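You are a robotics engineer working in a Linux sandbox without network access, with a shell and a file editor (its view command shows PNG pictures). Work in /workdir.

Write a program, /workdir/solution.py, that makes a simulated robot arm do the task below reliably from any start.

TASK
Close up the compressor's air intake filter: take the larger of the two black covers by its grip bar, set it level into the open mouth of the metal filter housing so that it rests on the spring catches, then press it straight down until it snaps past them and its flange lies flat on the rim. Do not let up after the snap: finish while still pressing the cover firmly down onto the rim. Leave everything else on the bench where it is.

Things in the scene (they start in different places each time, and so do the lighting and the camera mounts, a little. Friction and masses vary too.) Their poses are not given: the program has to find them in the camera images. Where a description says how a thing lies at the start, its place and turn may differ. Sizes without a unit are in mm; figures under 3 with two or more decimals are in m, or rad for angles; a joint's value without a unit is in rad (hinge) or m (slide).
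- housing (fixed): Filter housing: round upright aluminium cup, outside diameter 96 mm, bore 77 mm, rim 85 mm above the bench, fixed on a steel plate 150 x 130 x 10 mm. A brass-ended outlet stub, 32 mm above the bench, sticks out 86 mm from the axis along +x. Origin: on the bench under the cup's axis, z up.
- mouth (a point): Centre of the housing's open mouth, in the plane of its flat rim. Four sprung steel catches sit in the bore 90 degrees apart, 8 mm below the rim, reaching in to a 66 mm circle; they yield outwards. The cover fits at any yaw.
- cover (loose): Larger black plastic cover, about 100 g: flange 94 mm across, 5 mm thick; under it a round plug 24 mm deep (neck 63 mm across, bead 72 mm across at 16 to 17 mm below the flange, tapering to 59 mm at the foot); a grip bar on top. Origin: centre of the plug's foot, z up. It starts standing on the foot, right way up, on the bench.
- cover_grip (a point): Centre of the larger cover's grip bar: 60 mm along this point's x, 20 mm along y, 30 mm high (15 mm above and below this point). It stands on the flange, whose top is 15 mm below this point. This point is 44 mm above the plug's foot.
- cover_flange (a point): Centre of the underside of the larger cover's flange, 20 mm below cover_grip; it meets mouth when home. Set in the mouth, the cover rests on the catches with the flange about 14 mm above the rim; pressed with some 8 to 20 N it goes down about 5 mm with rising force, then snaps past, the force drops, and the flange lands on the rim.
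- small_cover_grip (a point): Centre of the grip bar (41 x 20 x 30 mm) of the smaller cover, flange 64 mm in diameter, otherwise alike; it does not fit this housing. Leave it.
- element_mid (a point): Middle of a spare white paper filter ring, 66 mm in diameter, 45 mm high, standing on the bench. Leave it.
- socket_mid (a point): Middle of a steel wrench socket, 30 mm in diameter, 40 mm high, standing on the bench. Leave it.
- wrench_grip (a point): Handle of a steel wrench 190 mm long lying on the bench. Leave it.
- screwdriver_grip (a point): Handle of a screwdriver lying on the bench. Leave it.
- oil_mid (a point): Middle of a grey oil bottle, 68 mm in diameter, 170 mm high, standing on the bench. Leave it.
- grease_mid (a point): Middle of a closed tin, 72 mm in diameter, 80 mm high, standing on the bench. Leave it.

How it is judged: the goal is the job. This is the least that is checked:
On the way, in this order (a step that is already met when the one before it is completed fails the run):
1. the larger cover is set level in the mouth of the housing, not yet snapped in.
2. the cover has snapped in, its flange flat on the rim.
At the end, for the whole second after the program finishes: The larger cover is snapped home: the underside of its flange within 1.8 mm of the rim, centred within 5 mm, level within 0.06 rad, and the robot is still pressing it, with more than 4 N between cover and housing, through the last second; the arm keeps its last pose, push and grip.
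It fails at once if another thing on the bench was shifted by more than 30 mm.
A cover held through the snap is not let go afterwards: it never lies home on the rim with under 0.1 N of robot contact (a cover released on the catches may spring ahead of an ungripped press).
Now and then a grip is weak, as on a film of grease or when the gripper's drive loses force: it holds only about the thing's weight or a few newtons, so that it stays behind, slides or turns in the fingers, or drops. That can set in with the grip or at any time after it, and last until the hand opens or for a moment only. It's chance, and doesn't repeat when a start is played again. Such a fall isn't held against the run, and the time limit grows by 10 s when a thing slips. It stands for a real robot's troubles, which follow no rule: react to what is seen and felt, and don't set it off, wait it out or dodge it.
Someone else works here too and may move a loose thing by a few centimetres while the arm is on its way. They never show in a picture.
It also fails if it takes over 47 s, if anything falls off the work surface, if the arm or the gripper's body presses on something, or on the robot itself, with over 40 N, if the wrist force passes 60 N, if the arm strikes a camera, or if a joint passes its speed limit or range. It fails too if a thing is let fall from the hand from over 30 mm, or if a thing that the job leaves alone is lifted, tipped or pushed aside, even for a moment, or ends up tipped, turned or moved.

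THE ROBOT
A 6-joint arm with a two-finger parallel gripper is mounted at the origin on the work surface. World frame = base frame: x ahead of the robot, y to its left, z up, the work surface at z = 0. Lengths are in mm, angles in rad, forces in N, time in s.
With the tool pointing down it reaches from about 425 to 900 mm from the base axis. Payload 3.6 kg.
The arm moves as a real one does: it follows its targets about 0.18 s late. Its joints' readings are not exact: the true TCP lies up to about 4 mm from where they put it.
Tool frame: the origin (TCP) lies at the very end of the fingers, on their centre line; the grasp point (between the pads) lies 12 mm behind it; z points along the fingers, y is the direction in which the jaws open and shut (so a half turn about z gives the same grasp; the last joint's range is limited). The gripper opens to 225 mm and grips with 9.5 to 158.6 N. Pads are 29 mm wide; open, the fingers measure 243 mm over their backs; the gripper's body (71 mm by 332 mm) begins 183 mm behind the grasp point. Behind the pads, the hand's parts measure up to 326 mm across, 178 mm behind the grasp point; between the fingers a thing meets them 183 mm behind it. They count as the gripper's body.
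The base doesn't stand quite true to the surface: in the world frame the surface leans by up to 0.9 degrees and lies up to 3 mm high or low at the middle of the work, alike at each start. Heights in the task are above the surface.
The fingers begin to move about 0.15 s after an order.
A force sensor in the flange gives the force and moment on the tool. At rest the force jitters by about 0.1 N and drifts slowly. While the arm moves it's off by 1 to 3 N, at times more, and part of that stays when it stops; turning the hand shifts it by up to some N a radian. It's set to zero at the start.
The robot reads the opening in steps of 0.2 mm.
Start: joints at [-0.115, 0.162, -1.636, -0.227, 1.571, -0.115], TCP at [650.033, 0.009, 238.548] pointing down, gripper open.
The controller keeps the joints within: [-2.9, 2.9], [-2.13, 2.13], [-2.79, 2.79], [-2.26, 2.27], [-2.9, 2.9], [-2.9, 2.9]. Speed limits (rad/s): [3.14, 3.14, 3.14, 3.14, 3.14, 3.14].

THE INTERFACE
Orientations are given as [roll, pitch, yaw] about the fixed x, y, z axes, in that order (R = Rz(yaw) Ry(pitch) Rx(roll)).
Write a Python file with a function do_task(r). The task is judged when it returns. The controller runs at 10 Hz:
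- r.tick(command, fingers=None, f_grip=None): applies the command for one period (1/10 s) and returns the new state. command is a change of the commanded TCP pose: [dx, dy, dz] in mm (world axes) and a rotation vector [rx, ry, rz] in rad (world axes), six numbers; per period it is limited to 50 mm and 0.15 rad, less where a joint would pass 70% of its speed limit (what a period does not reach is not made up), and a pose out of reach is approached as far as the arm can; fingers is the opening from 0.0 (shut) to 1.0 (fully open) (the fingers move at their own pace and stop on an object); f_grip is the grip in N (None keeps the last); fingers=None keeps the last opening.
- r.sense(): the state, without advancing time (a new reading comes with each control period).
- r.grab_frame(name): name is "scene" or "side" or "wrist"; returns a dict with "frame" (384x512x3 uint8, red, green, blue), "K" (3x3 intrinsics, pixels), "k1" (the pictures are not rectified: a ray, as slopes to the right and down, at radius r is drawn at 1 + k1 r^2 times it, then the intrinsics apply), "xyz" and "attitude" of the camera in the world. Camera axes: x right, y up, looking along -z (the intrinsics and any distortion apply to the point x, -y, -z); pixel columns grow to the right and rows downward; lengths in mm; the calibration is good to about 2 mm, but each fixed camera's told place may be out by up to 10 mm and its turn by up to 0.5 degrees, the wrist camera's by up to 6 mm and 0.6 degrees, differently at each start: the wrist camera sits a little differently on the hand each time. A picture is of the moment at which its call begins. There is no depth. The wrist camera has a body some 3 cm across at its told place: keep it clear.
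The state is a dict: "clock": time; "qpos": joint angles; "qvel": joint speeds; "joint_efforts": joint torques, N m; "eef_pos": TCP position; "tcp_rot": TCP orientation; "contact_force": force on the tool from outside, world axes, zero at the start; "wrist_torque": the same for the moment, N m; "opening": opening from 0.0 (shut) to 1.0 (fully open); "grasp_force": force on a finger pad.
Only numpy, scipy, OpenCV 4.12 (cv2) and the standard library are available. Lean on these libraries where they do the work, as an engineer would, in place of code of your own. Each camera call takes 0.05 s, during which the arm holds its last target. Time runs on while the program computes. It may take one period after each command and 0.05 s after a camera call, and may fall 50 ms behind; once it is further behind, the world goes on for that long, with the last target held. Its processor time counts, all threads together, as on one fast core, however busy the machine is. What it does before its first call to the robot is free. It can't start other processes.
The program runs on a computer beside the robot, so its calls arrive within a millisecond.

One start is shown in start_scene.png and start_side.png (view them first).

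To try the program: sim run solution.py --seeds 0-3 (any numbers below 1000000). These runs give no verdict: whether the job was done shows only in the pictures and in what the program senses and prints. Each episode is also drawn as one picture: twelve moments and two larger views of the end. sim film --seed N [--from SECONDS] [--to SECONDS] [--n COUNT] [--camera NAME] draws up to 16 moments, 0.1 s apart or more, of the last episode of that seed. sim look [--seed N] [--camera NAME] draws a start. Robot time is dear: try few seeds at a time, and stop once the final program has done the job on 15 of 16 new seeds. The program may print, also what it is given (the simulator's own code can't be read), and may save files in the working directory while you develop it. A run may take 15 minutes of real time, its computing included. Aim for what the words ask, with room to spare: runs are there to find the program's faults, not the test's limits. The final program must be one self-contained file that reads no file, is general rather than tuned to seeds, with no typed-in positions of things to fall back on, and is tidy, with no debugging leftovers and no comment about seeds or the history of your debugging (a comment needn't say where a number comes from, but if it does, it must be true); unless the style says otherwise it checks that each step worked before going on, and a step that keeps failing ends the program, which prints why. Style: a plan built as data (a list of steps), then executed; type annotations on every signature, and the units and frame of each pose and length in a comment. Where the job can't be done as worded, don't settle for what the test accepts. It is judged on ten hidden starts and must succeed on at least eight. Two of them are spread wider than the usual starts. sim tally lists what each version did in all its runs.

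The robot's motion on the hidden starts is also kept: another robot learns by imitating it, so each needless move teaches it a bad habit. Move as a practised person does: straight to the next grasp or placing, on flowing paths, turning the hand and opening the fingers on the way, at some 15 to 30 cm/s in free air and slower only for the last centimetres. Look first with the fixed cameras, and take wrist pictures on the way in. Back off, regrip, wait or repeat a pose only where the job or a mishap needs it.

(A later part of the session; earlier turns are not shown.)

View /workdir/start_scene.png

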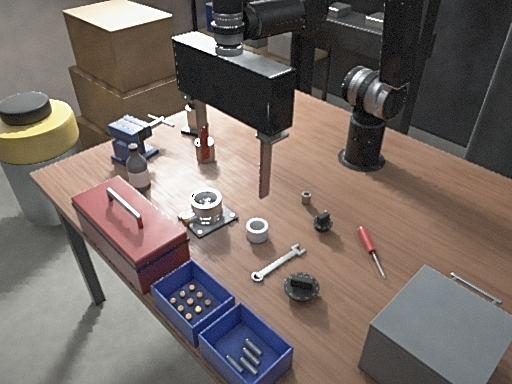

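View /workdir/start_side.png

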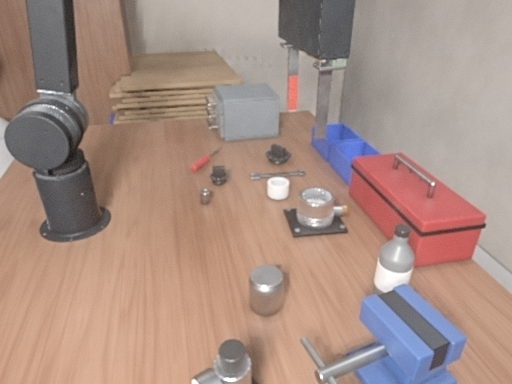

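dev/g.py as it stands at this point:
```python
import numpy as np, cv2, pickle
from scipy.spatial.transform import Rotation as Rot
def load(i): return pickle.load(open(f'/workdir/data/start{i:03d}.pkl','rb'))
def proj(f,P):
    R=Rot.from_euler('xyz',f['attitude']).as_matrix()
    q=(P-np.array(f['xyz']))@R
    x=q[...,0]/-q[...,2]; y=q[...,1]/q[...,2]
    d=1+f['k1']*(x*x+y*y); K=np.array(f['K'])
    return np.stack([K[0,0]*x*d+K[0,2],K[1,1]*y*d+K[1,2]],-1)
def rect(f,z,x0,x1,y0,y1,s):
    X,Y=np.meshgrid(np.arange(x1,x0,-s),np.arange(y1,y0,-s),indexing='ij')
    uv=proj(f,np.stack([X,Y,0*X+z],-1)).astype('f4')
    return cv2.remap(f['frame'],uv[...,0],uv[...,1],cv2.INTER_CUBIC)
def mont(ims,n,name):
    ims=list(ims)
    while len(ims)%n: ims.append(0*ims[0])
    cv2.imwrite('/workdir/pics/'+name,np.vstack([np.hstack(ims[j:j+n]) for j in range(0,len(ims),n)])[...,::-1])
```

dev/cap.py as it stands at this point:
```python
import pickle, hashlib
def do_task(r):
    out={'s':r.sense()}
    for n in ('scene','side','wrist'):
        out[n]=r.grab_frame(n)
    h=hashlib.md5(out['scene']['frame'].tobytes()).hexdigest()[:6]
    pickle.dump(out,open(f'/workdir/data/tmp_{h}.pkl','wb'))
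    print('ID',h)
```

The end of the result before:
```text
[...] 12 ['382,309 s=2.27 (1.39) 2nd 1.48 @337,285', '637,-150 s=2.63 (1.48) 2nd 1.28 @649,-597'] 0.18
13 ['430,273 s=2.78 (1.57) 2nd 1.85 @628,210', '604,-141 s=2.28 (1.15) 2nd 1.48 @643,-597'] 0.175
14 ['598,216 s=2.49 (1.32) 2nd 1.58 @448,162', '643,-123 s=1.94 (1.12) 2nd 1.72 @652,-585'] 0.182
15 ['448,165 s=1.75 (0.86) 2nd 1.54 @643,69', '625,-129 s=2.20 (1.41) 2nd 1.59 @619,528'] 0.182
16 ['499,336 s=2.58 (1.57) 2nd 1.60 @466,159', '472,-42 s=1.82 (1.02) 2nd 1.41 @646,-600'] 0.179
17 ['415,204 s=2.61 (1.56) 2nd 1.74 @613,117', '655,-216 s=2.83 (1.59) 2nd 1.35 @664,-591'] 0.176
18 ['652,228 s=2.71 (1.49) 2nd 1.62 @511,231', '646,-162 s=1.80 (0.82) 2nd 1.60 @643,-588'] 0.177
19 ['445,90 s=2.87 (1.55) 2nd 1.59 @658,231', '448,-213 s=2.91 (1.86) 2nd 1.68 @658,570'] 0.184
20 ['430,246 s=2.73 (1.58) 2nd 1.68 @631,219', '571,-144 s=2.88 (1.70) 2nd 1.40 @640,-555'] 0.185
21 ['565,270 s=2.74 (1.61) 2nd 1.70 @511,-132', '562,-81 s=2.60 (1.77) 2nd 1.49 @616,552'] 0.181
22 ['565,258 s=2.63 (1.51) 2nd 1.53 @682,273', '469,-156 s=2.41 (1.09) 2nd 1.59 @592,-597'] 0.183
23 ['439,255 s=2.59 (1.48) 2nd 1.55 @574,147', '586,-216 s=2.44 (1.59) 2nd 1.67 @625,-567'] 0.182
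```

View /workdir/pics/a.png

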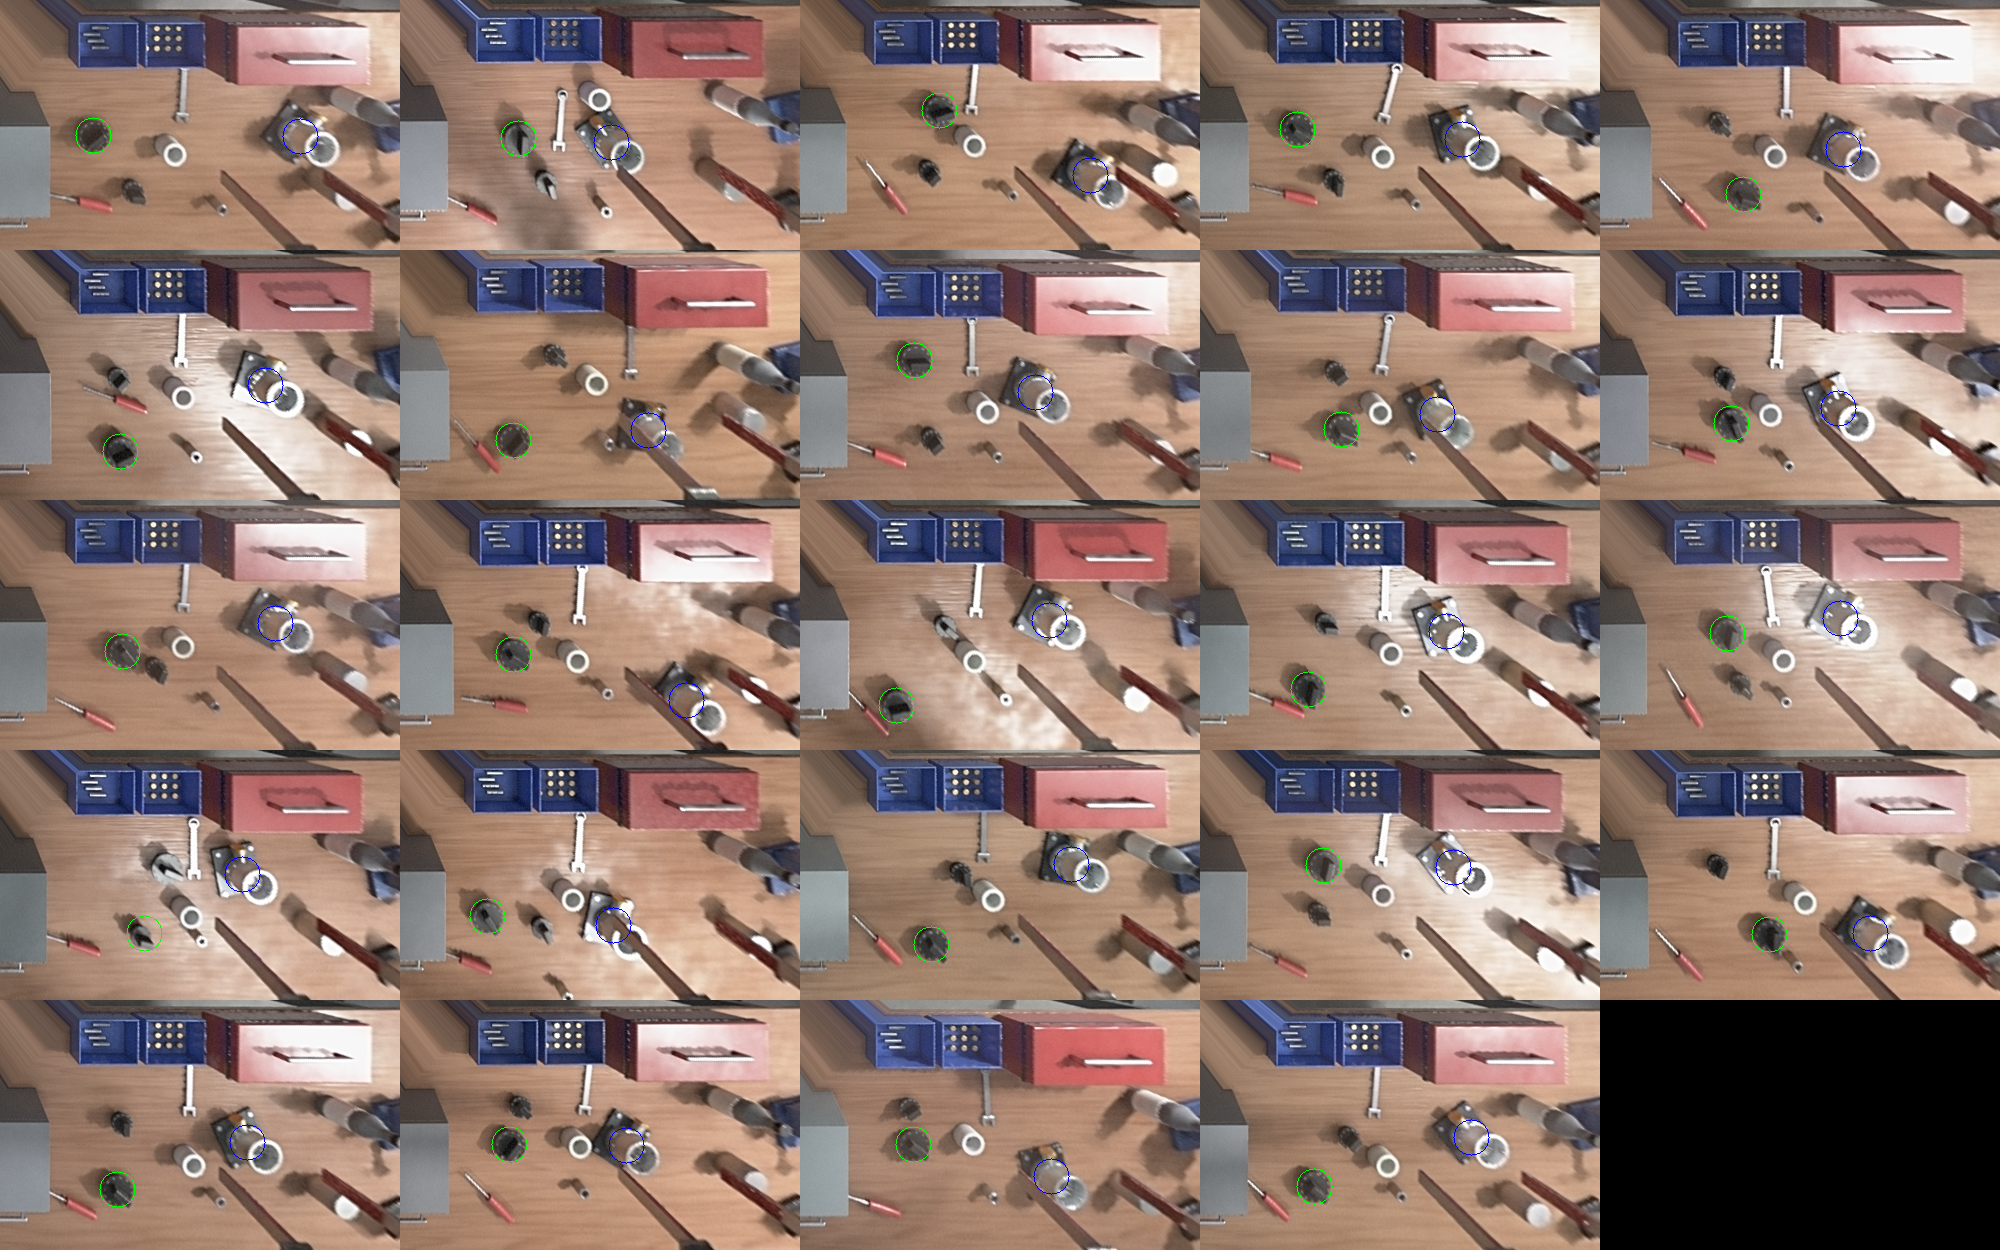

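```bash
cd /workdir; cat > dev/rec.py <<'E'

# ---- recorder (development only) ----
class _Rec:
    def __init__(s,r): s.r=r; s.states=[]; s.frames=[]; s.cmds=[]
    def sense(s): return s.r.sense()
    def tick(s,c,fingers=None,f_grip=None):
        st=s.r.tick(c,fingers=fingers,f_grip=f_grip); s.states.append(st); s.cmds.append((list(c),fingers,f_grip)); return st
    def grab_frame(s,n):
        st=s.r.sense(); f=s.r.grab_frame(n); s.frames.append((n,st,f)); return f
_task=do_task
def do_task(r):
    import pickle,hashlib
    q=_Rec(r)
    try: _task(q)
    finally:
        h=hashlib.md5(q.frames[0][2]['frame'].tobytes()).hexdigest()[:6]
        pickle.dump(dict(states=q.states,frames=q.frames,cmds=q.cmds),open(f'/workdir/data/tmp_{h}.pkl','wb'))
        print('ID',h)
E
cat > dev/run.sh <<'E'
#!/bin/bash
# run.sh program seeds tag
cd /workdir; cat $1 dev/rec.py > dev/_prog.py
sim run dev/_prog.py --seeds $2 | tee log.txt
python3 - $3 <<'P'
import re,os,sys
for s,h in re.findall(r'seed (\d+):.*?ID (\w+)',open('log.txt').read(),re.S): os.rename(f'data/tmp_{h}.pkl',f'data/{sys.argv[1]}{int(s):03d}.pkl')
P
E
chmod +x dev/run.sh
(sed -n '1,/^def rect/p' dev/g.py | head -n -1; sed -n '2,/^if __name__/p' dev/coarse.py | head -n -1; cat <<'E'
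def do_task(r):
    d={c:r.grab_frame(c) for c in ('scene','side','wrist')}
    P=[]
    for fn in (cover,housing):
        m=[fn(d[c]) for c in ('scene','side')]
        s=m[0]+cv2.dilate(m[1],cv2.getStructuringElement(cv2.MORPH_ELLIPSE,(11,11)))
        p=np.unravel_index(s.argmax(),s.shape); P.append([GX[p],GY[p]])
    print(P,r.sense()['clock'])
    cmd=np.array([650.033,0,238.548])
    def go(g,T,every,fing):
        nonlocal cmd
        a=cmd.copy(); t0=r.sense()['clock']; k=0
        while True:
            u=min(1,(r.sense()['clock']+.1-t0)/T); n=a+(g-a)*u*u*(3-2*u)
            r.tick([*(n-cmd),0,0,0],fingers=fing); cmd=n; k+=1
            if k%every==0: r.grab_frame('wrist')
            if u>=1: break
    go(np.array([*P[0],100]),1.8,3,70/225)
    go(cmd,.6,5,None)
    go(np.array([*P[1],150]),2.0,2,20/225)
    go(cmd,.6,5,None)
E
) > dev/fly.py; dev/run.sh dev/fly.py 0-3 fly
```

```text
seed 0: ran (6.82 s, 0.12 s of it while the program computed)
  peaks (forces smoothed over 0.04 s; joint_speed as a share of its limit): {'wrist_N': 4.47, 'joint_speed': 0.23}
  printed:
    [[np.float64(592.0), np.float64(318.0)], [np.float64(589.0), np.float64(-303.0)]] 0.2667
    ID 28af87
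seed 1: ran (6.82 s, 0.12 s of it while the program computed)
  peaks (forces smoothed over 0.04 s; joint_speed as a share of its limit): {'wrist_N': 2.59, 'joint_speed': 0.12}
  printed:
    [[np.float64(583.0), np.float64(243.0)], [np.float64(571.0), np.float64(-36.0)]] 0.2667
    ID eb9438
seed 2: ran (6.8 s, 0.1 s of it while the program computed)
  peaks (forces smoothed over 0.04 s; joint_speed as a share of its limit): {'wrist_N': 3.86, 'joint_speed': 0.21}; upsets: ['cover was moved 19 mm at 1.3 s']
  printed:
    [[np.float64(667.0), np.float64(180.0)], [np.float64(472.0), np.float64(-273.0)]] 0.25
    ID a5bf56
seed 3: ran (6.81 s, 0.11 s of it while the program computed)
  peaks (forces smoothed over 0.04 s; joint_speed as a share of its limit): {'wrist_N': 4.04, 'joint_speed': 0.2}; upsets: ['cover was moved 25 mm at 1.1 s']
  printed:
    [[np.float64(610.0), np.float64(306.0)], [np.float64(580.0), np.float64(-189.0)]] 0.2583
    ID 2bcd54
seed 0 drawn, picture: /workdir/pics/film_30_0.png
seed 1 drawn, picture: /workdir/pics/film_30_1.png
seed 2 drawn, picture: /workdir/pics/film_30_2.png
seed 3 drawn, picture: /workdir/pics/film_30_3.png
4 run
```

```bash
cd /workdir/dev; python3 - <<'E'
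from g import *
np.set_printoptions(precision=2,suppress=True,linewidth=200)
d=pickle.load(open('../data/fly000.pkl','rb'))
c=np.array([650.033,0,238.548])
for s,(m,_,_) in zip(d['states'],d['cmds']):
    c=c+m[:3]; print(round(s['clock'],3),c,s['eef_pos'],s['contact_force'],round(s['opening']*225,1),s['tcp_rot'].round(3))
for n,s,f in d['frames'][2:]:
    R=Rot.from_euler('xyz',s['tcp_rot']); print(s['clock'],R.inv().apply(f['xyz']-s['eef_pos']),(R.inv()*Rot.from_euler('xyz',f['attitude'])).as_euler('xyz').round(4).tolist())
ims=[]
for i in range(4):
    d=pickle.load(open(f'../data/fly{i:03d}.pkl','rb')); F=[f['frame'] for n,s,f in d['frames'][3:]]
    ims+= [F[k] for k in (1,3,5,10)]
mont(ims,4,'a.png')
E
```

View /workdir/pics/a.png

```text
0.367 [649.52   2.84 237.31] [649.72   0.03 238.01] [-0.04 -0.26  0.06] 225.0 [-3.14  0.   -0.  ]
0.467 [648.04  10.91 233.8 ] [649.72   0.72 238.03] [ 0.59 -1.45  1.69] 222.1 [-3.14  0.    0.  ]
0.567 [645.73  23.56 228.29] [649.22   5.74 235.74] [ 0.35 -1.35  0.51] 210.3 [-3.14  0.    0.  ]
0.717 [640.97  49.69 216.9 ] [646.57  19.57 229.11] [-0.09 -3.07  1.26] 190.4 [-3.14  0.    0.  ]
0.817 [637.09  70.93 207.65] [644.05  35.82 222.61] [-0.77 -1.33  1.49] 176.9 [-3.14  0.   -0.  ]
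0.917 [632.8   94.45 197.4 ] [640.21  56.25 214.2 ] [ 0.06 -0.82 -0.79] 163.4 [3.14 0.   0.  ]
1.067 [625.83 132.61 180.77] [635.06  86.33 204.22] [-0.86 -2.29  2.37] 143.1 [-3.14 -0.01  0.  ]
1.167 [621.02 159.   169.27] [631.47 111.53 194.99] [ 0.45 -0.35  0.61] 129.6 [-3.14 -0.01  0.  ]
1.267 [616.2  185.39 157.78] [626.3  139.1  182.93] [-0.4   0.55  0.06] 116.1 [-3.14 -0.01  0.  ]
1.417 [609.24 223.55 141.15] [619.39 175.24 167.1 ] [-0.43 -2.21  0.53] 95.8 [-3.14 -0.01  0.  ]
1.517 [604.94 247.07 130.9 ] [615.15 201.66 156.01] [0.29 1.18 0.44] 82.3 [-3.14 -0.01  0.  ]
1.617 [601.07 268.31 121.65] [609.99 228.12 144.21] [-0.43  1.14  0.36] 72.0 [-3.14 -0.01  0.  ]
1.767 [596.3  294.44 110.26] [603.91 259.41 130.26] [-0.26 -0.29  0.37] 70.1 [-3.14 -0.01  0.  ]
1.867 [593.99 307.09 104.75] [600.35 278.6  120.99] [0.47 0.9  0.57] 70.1 [-3.14 -0.01  0.  ]
1.967 [592.52 315.16 101.24] [596.04 294.97 111.7 ] [ 0.43  1.05 -0.47] 69.9 [-3.14 -0.    0.  ]
2.117 [592. 318. 100.] [591.31 309.45 102.18] [-0.65  0.98 -0.15] 69.9 [3.14 0.   0.  ]
2.217 [592. 318. 100.] [589.84 313.73  99.18] [-0.72  0.57 -0.19] 69.9 [3.14 0.   0.  ]
2.317 [592. 318. 100.] [589.61 315.77  98.18] [-0.42  0.48 -0.07] 69.9 [ 3.14  0.   -0.  ]
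2.417 [592. 318. 100.] [590.67 316.92  98.89] [-0.14 -0.04 -0.19] 69.9 [ 3.14  0.   -0.  ]
2.517 [592. 318. 100.] [591.31 317.44  99.41] [-0.12 -0.16  0.05] 69.9 [ 3.14  0.   -0.  ]
2.617 [592. 318. 100.] [591.63 317.69  99.66] [ 0.   -0.11 -0.02] 69.9 [ 3.14  0.   -0.  ]
2.767 [592. 318. 100.] [591.84 317.87  99.85] [ 0.09  0.17 -0.13] 69.9 [ 3.14  0.   -0.  ]
2.867 [591.98 313.5  100.36] [591.89 317.91  99.89] [-0.28 -0.21  0.11] 69.9 [ 3.14  0.   -0.  ]
2.967 [591.92 300.61 101.4 ] [592.3  317.48  99.98] [-1.79  2.76  0.36] 67.0 [-3.14 -0.   -0.  ]
3.117 [591.76 267.6  104.06] [593.35 306.15 100.6 ] [ 0.13  5.06 -0.56] 48.9 [-3.14 -0.   -0.  ]
3.217 [591.61 237.83 106.45] [592.98 285.95 102.13] [-0.71  1.67  0.65] 35.3 [ 3.14  0.   -0.  ]
3.367 [591.35 183.86 110.8 ] [593.45 249.4  105.59] [-0.38  3.8  -0.16] 21.1 [-3.14 -0.   -0.  ]
3.467 [591.15 143.03 114.09] [593.83 216.47 108.32] [-0.28  2.23 -0.15] 20.1 [-3.14 -0.   -0.  ]
3.617 [590.83  76.84 119.42] [594.42 164.55 112.97] [-0.81  2.75 -1.16] 20.1 [-3.14 -0.   -0.  ]
3.717 [590.61  30.77 123.13] [595.94 127.49 116.79] [-0.71  1.9  -0.42] 20.1 [-3.14 -0.01 -0.  ]
3.867 [590.28 -38.92 128.74] [597.13  70.49 122.33] [ 0.35  2.67 -0.43] 20.1 [-3.14 -0.01 -0.  ]
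3.967 [590.06 -84.41 132.4 ] [596.95  31.92 125.21] [-0.28  1.73 -0.6 ] 20.1 [ 3.14 -0.01 -0.  ]
4.117 [ 589.74 -148.86  137.59] [593.32 -24.88 126.8 ] [0.98 1.13 1.5 ] 20.1 [ 3.14 -0.   -0.  ]
4.217 [ 589.56 -187.94  140.74] [590.96 -62.22 128.54] [ 0.23 -0.12 -0.84] 20.1 [ 3.14 -0.   -0.  ]
4.367 [ 589.31 -238.42  144.8 ] [ 591.76 -115.56  136.63] [-1.03  3.08  0.03] 20.1 [ 3.14 -0.01 -0.  ]
4.467 [ 589.18 -265.27  146.96] [ 591.56 -151.21  139.72] [-0.1   0.05 -0.69] 20.1 [ 3.14 -0.01 -0.  ]
4.617 [ 589.05 -293.04  149.2 ] [ 590.88 -195.    143.41] [-0.32 -0.2   0.07] 20.1 [ 3.14 -0.01 -0.  ]
4.717 [ 589.01 -301.86  149.91] [ 590.45 -217.67  145.21] [-0.43 -2.19  0.46] 20.1 [ 3.14 -0.01 -0.  ]
4.867 [ 589. -303.  150.] [ 589.73 -238.8   146.24] [-0.06 -2.04  0.48] 20.1 [ 3.14 -0.   -0.  ]
4.967 [ 589. -303.  150.] [ 589.49 -244.03  146.1 ] [ 0.08 -0.59  0.33] 20.1 [ 3.14 -0.   -0.  ]
5.067 [ 589. -303.  150.] [ 589.41 -246.07  145.87] [-0.02 -0.27 -0.06] 20.1 [ 3.14 -0.   -0.  ]
5.167 [ 589. -303.  150.] [ 589.41 -246.78  145.72] [-0.4  -0.38  0.15] 20.1 [ 3.14 -0.    0.  ]
5.267 [ 589. -303.  150.] [ 589.37 -247.1   145.63] [0.05 0.07 0.4 ] 20.1 [ 3.14 -0.    0.  ]
5.367 [ 589. -303.  150.] [ 589.35 -247.22  145.57] [0.22 0.28 0.38] 20.1 [ 3.14 -0.    0.  ]
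5.517 [ 589. -303.  150.] [ 589.31 -247.34  145.53] [-0.34  0.12  0.36] 20.1 [ 3.14 -0.    0.  ]
0.1 [  86.42   18.88 -296.3 ] [2.9287, -0.0003, 1.5685]
0.5667 [  86.43   18.88 -296.32] [2.9287, -0.0003, 1.5685]
0.9167 [  86.42   18.87 -296.31] [2.9287, -0.0003, 1.5685]
1.2667 [  86.42   18.87 -296.3 ] [2.9287, -0.0003, 1.5685]
1.6167 [  86.43   18.88 -296.32] [2.9287, -0.0003, 1.5685]
1.9667 [  86.43   18.88 -296.31] [2.9287, -0.0003, 1.5685]
2.6167 [  86.43   18.88 -296.31] [2.9287, -0.0003, 1.5685]
2.9667 [  86.42   18.88 -296.31] [2.9287, -0.0003, 1.5685]
3.2167 [  86.43   18.88 -296.3 ] [2.9287, -0.0003, 1.5685]
3.4667 [  86.42   18.88 -296.3 ] [2.9287, -0.0003, 1.5685]
3.7167 [  86.43   18.87 -296.3 ] [2.9287, -0.0003, 1.5685]
3.9667 [  86.43   18.87 -296.31] [2.9287, -0.0003, 1.5685]
4.2167 [  86.43   18.87 -296.3 ] [2.9287, -0.0003, 1.5685]
4.4667 [  86.43   18.87 -296.31] [2.9287, -0.0003, 1.5685]
4.7167 [  86.43   18.88 -296.31] [2.9287, -0.0003, 1.5685]
5.3667 [  86.43   18.87 -296.31] [2.9287, -0.0003, 1.5685]
```

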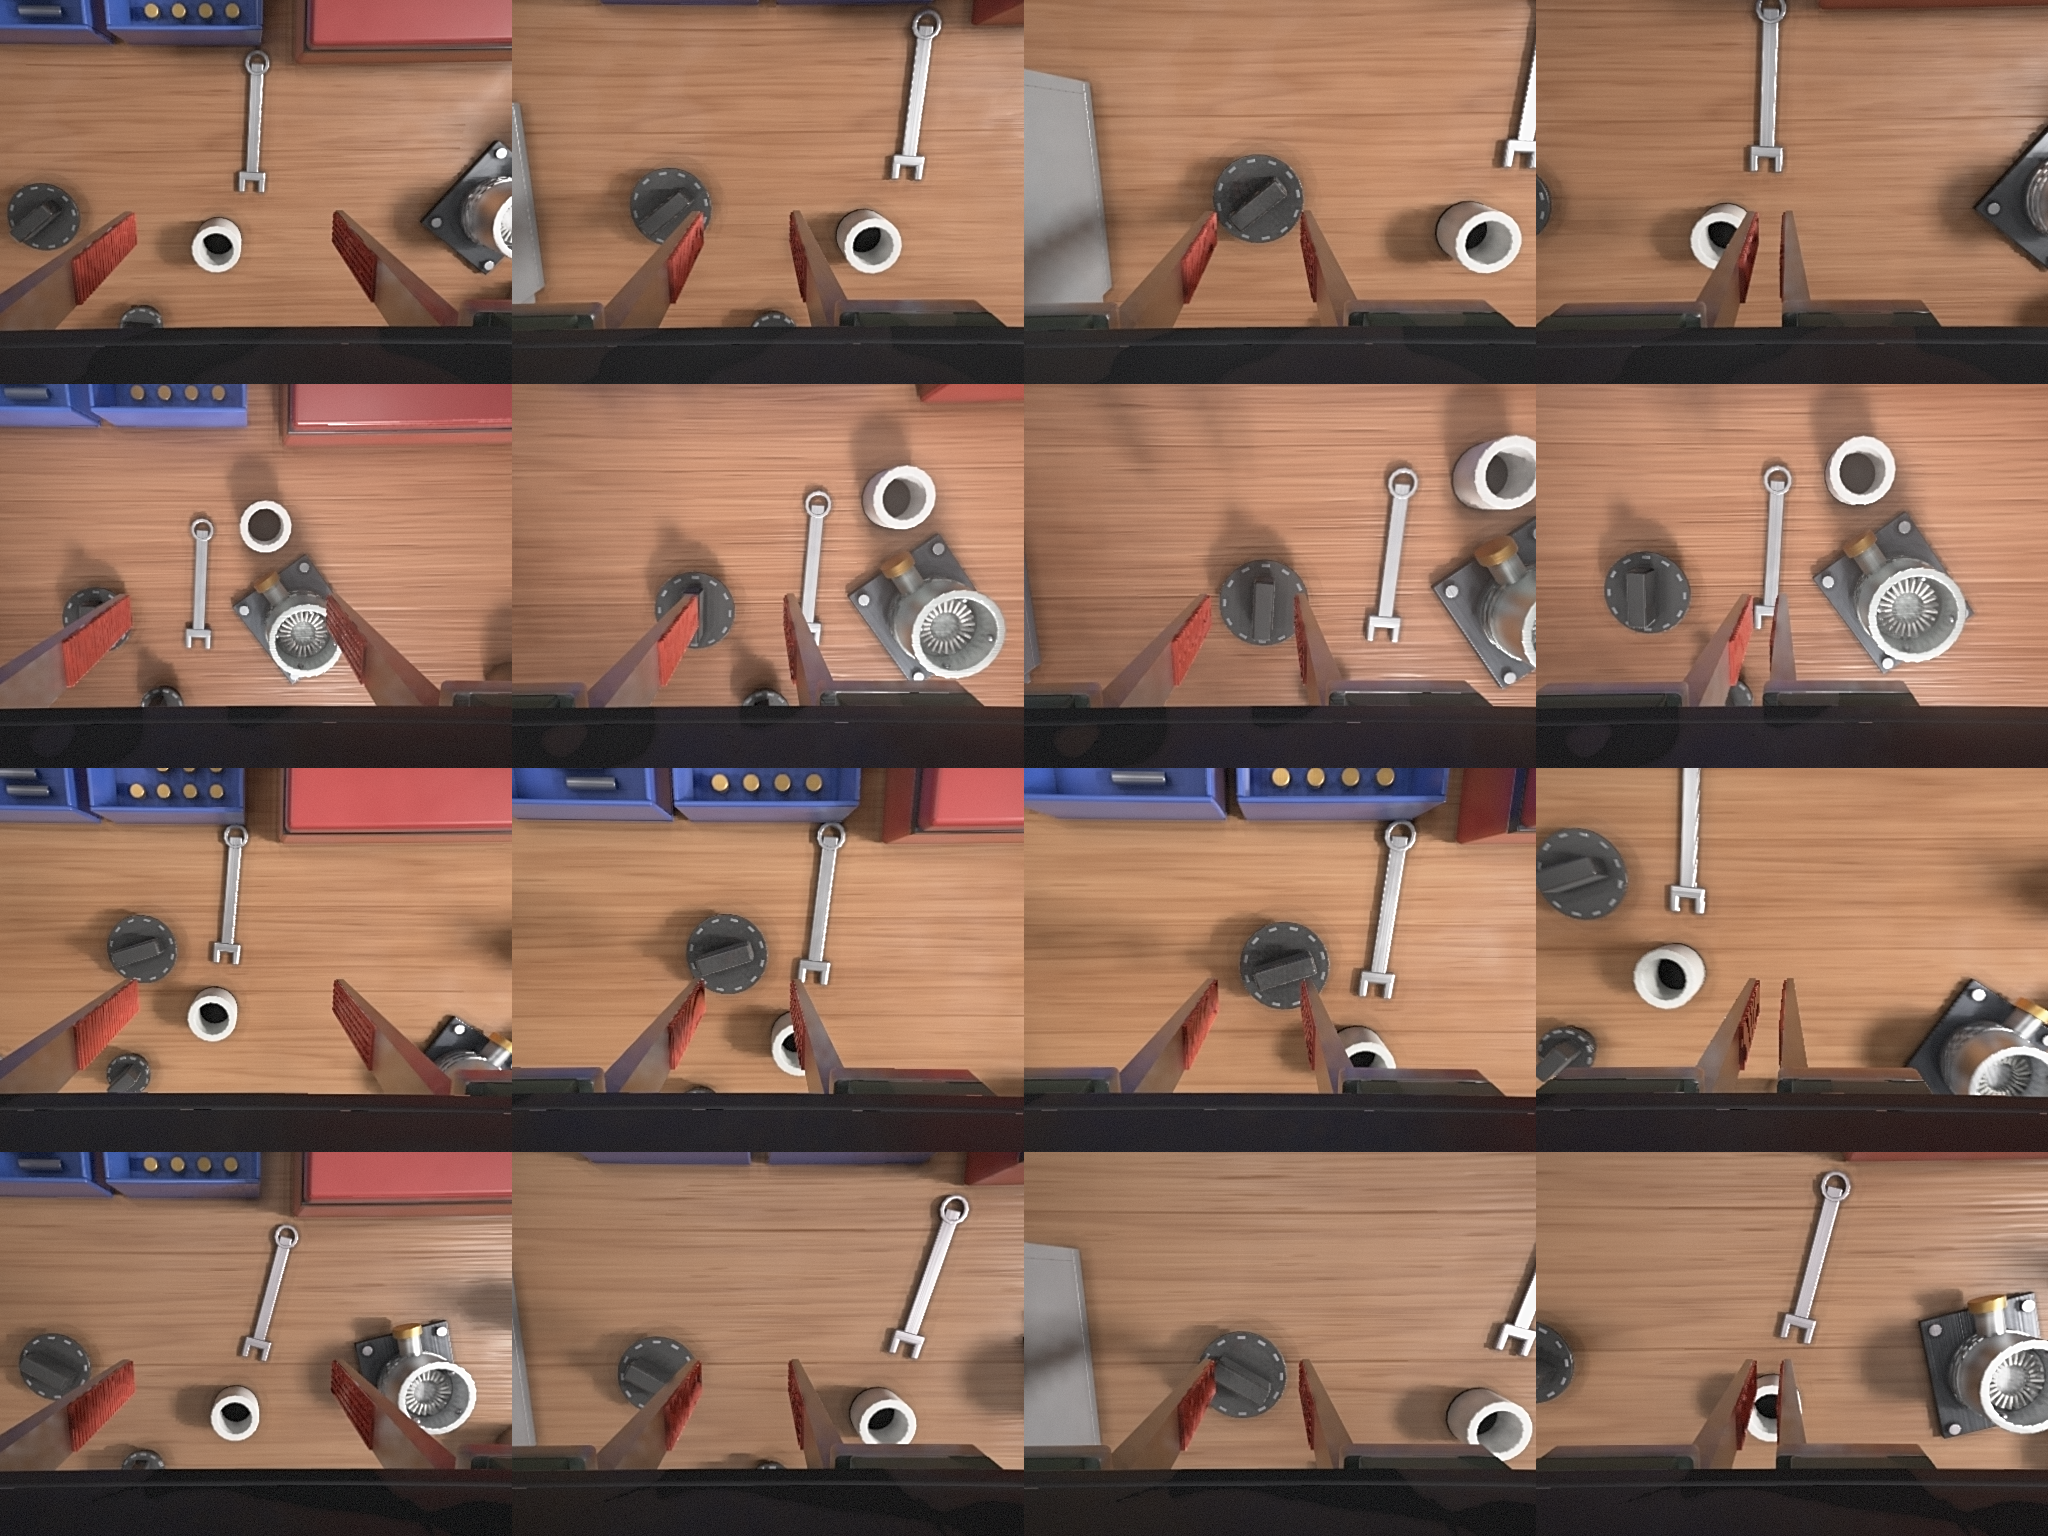

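```bash
cd /workdir/dev; python3 - <<'E'
from g import *
ims=[]
for i in (0,3,7,13):
    d=load(i); f=d['wrist']; s=d['s']; R=Rot.from_euler('xyz',s['tcp_rot'])
    im=f['frame']; red=im[...,0].astype(float)/(im.astype(float).sum(-1)+10)
    for sg,u0 in ((-1,0),(1,350)):
        c=cv2.resize(im[195:315,u0:u0+120],None,fx=4,fy=4,interpolation=cv2.INTER_CUBIC)
        P=np.array([[14.5,sg*112.5,0],[-14.5,sg*112.5,0],[-14.5,sg*112.5,-75],[14.5,sg*112.5,-75]])
        uv=(proj(f,R.apply(P)+s['eef_pos'])-[u0,195]+.5)*4-.5
        cv2.polylines(c,[uv.round().astype(int)],True,(0,255,0)); ims.append(c)
for i in range(4):
    d=pickle.load(open(f'../data/fly{i:03d}.pkl','rb')); F=[f['frame'] for n,s,f in d['frames'][3:]]
    c=F[5][140:260,175:295]; c=np.clip((c-20.)*2.2,0,255).astype('u1')
    ims.append(cv2.resize(c,None,fx=4,fy=4,interpolation=cv2.INTER_CUBIC))
mont(ims,4,'a.png')
d=load(0)
from scipy.optimize import least_squares
print(least_squares(lambda p:np.r_[proj(d['scene'],p)-[353,330],proj(d['side'],p)-[272,100]],[700,500,150]))
E
```

View /workdir/pics/a.png

```text
     message: `ftol` termination condition is satisfied.
     success: True
      status: 2
         fun: [ 1.264e+00 -7.434e-01  2.589e+00  1.292e+00]
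           x: [ 7.306e+02  4.974e+02  1.722e+02]
        cost: 5.260677910085867
         jac: [[-2.964e-01  3.928e-01  8.054e-02]
               [ 2.970e-01  3.191e-01 -2.664e-01]
               [ 2.377e-01 -6.806e-02  6.343e-03]
               [-1.531e-02 -6.433e-02 -2.448e-01]]
        grad: [ 5.230e-09  1.542e-08 -1.216e-08]
  optimality: 1.5416372456389382e-08
 active_mask: [ 0.000e+00  0.000e+00  0.000e+00]
        nfev: 5
        njev: 5
```

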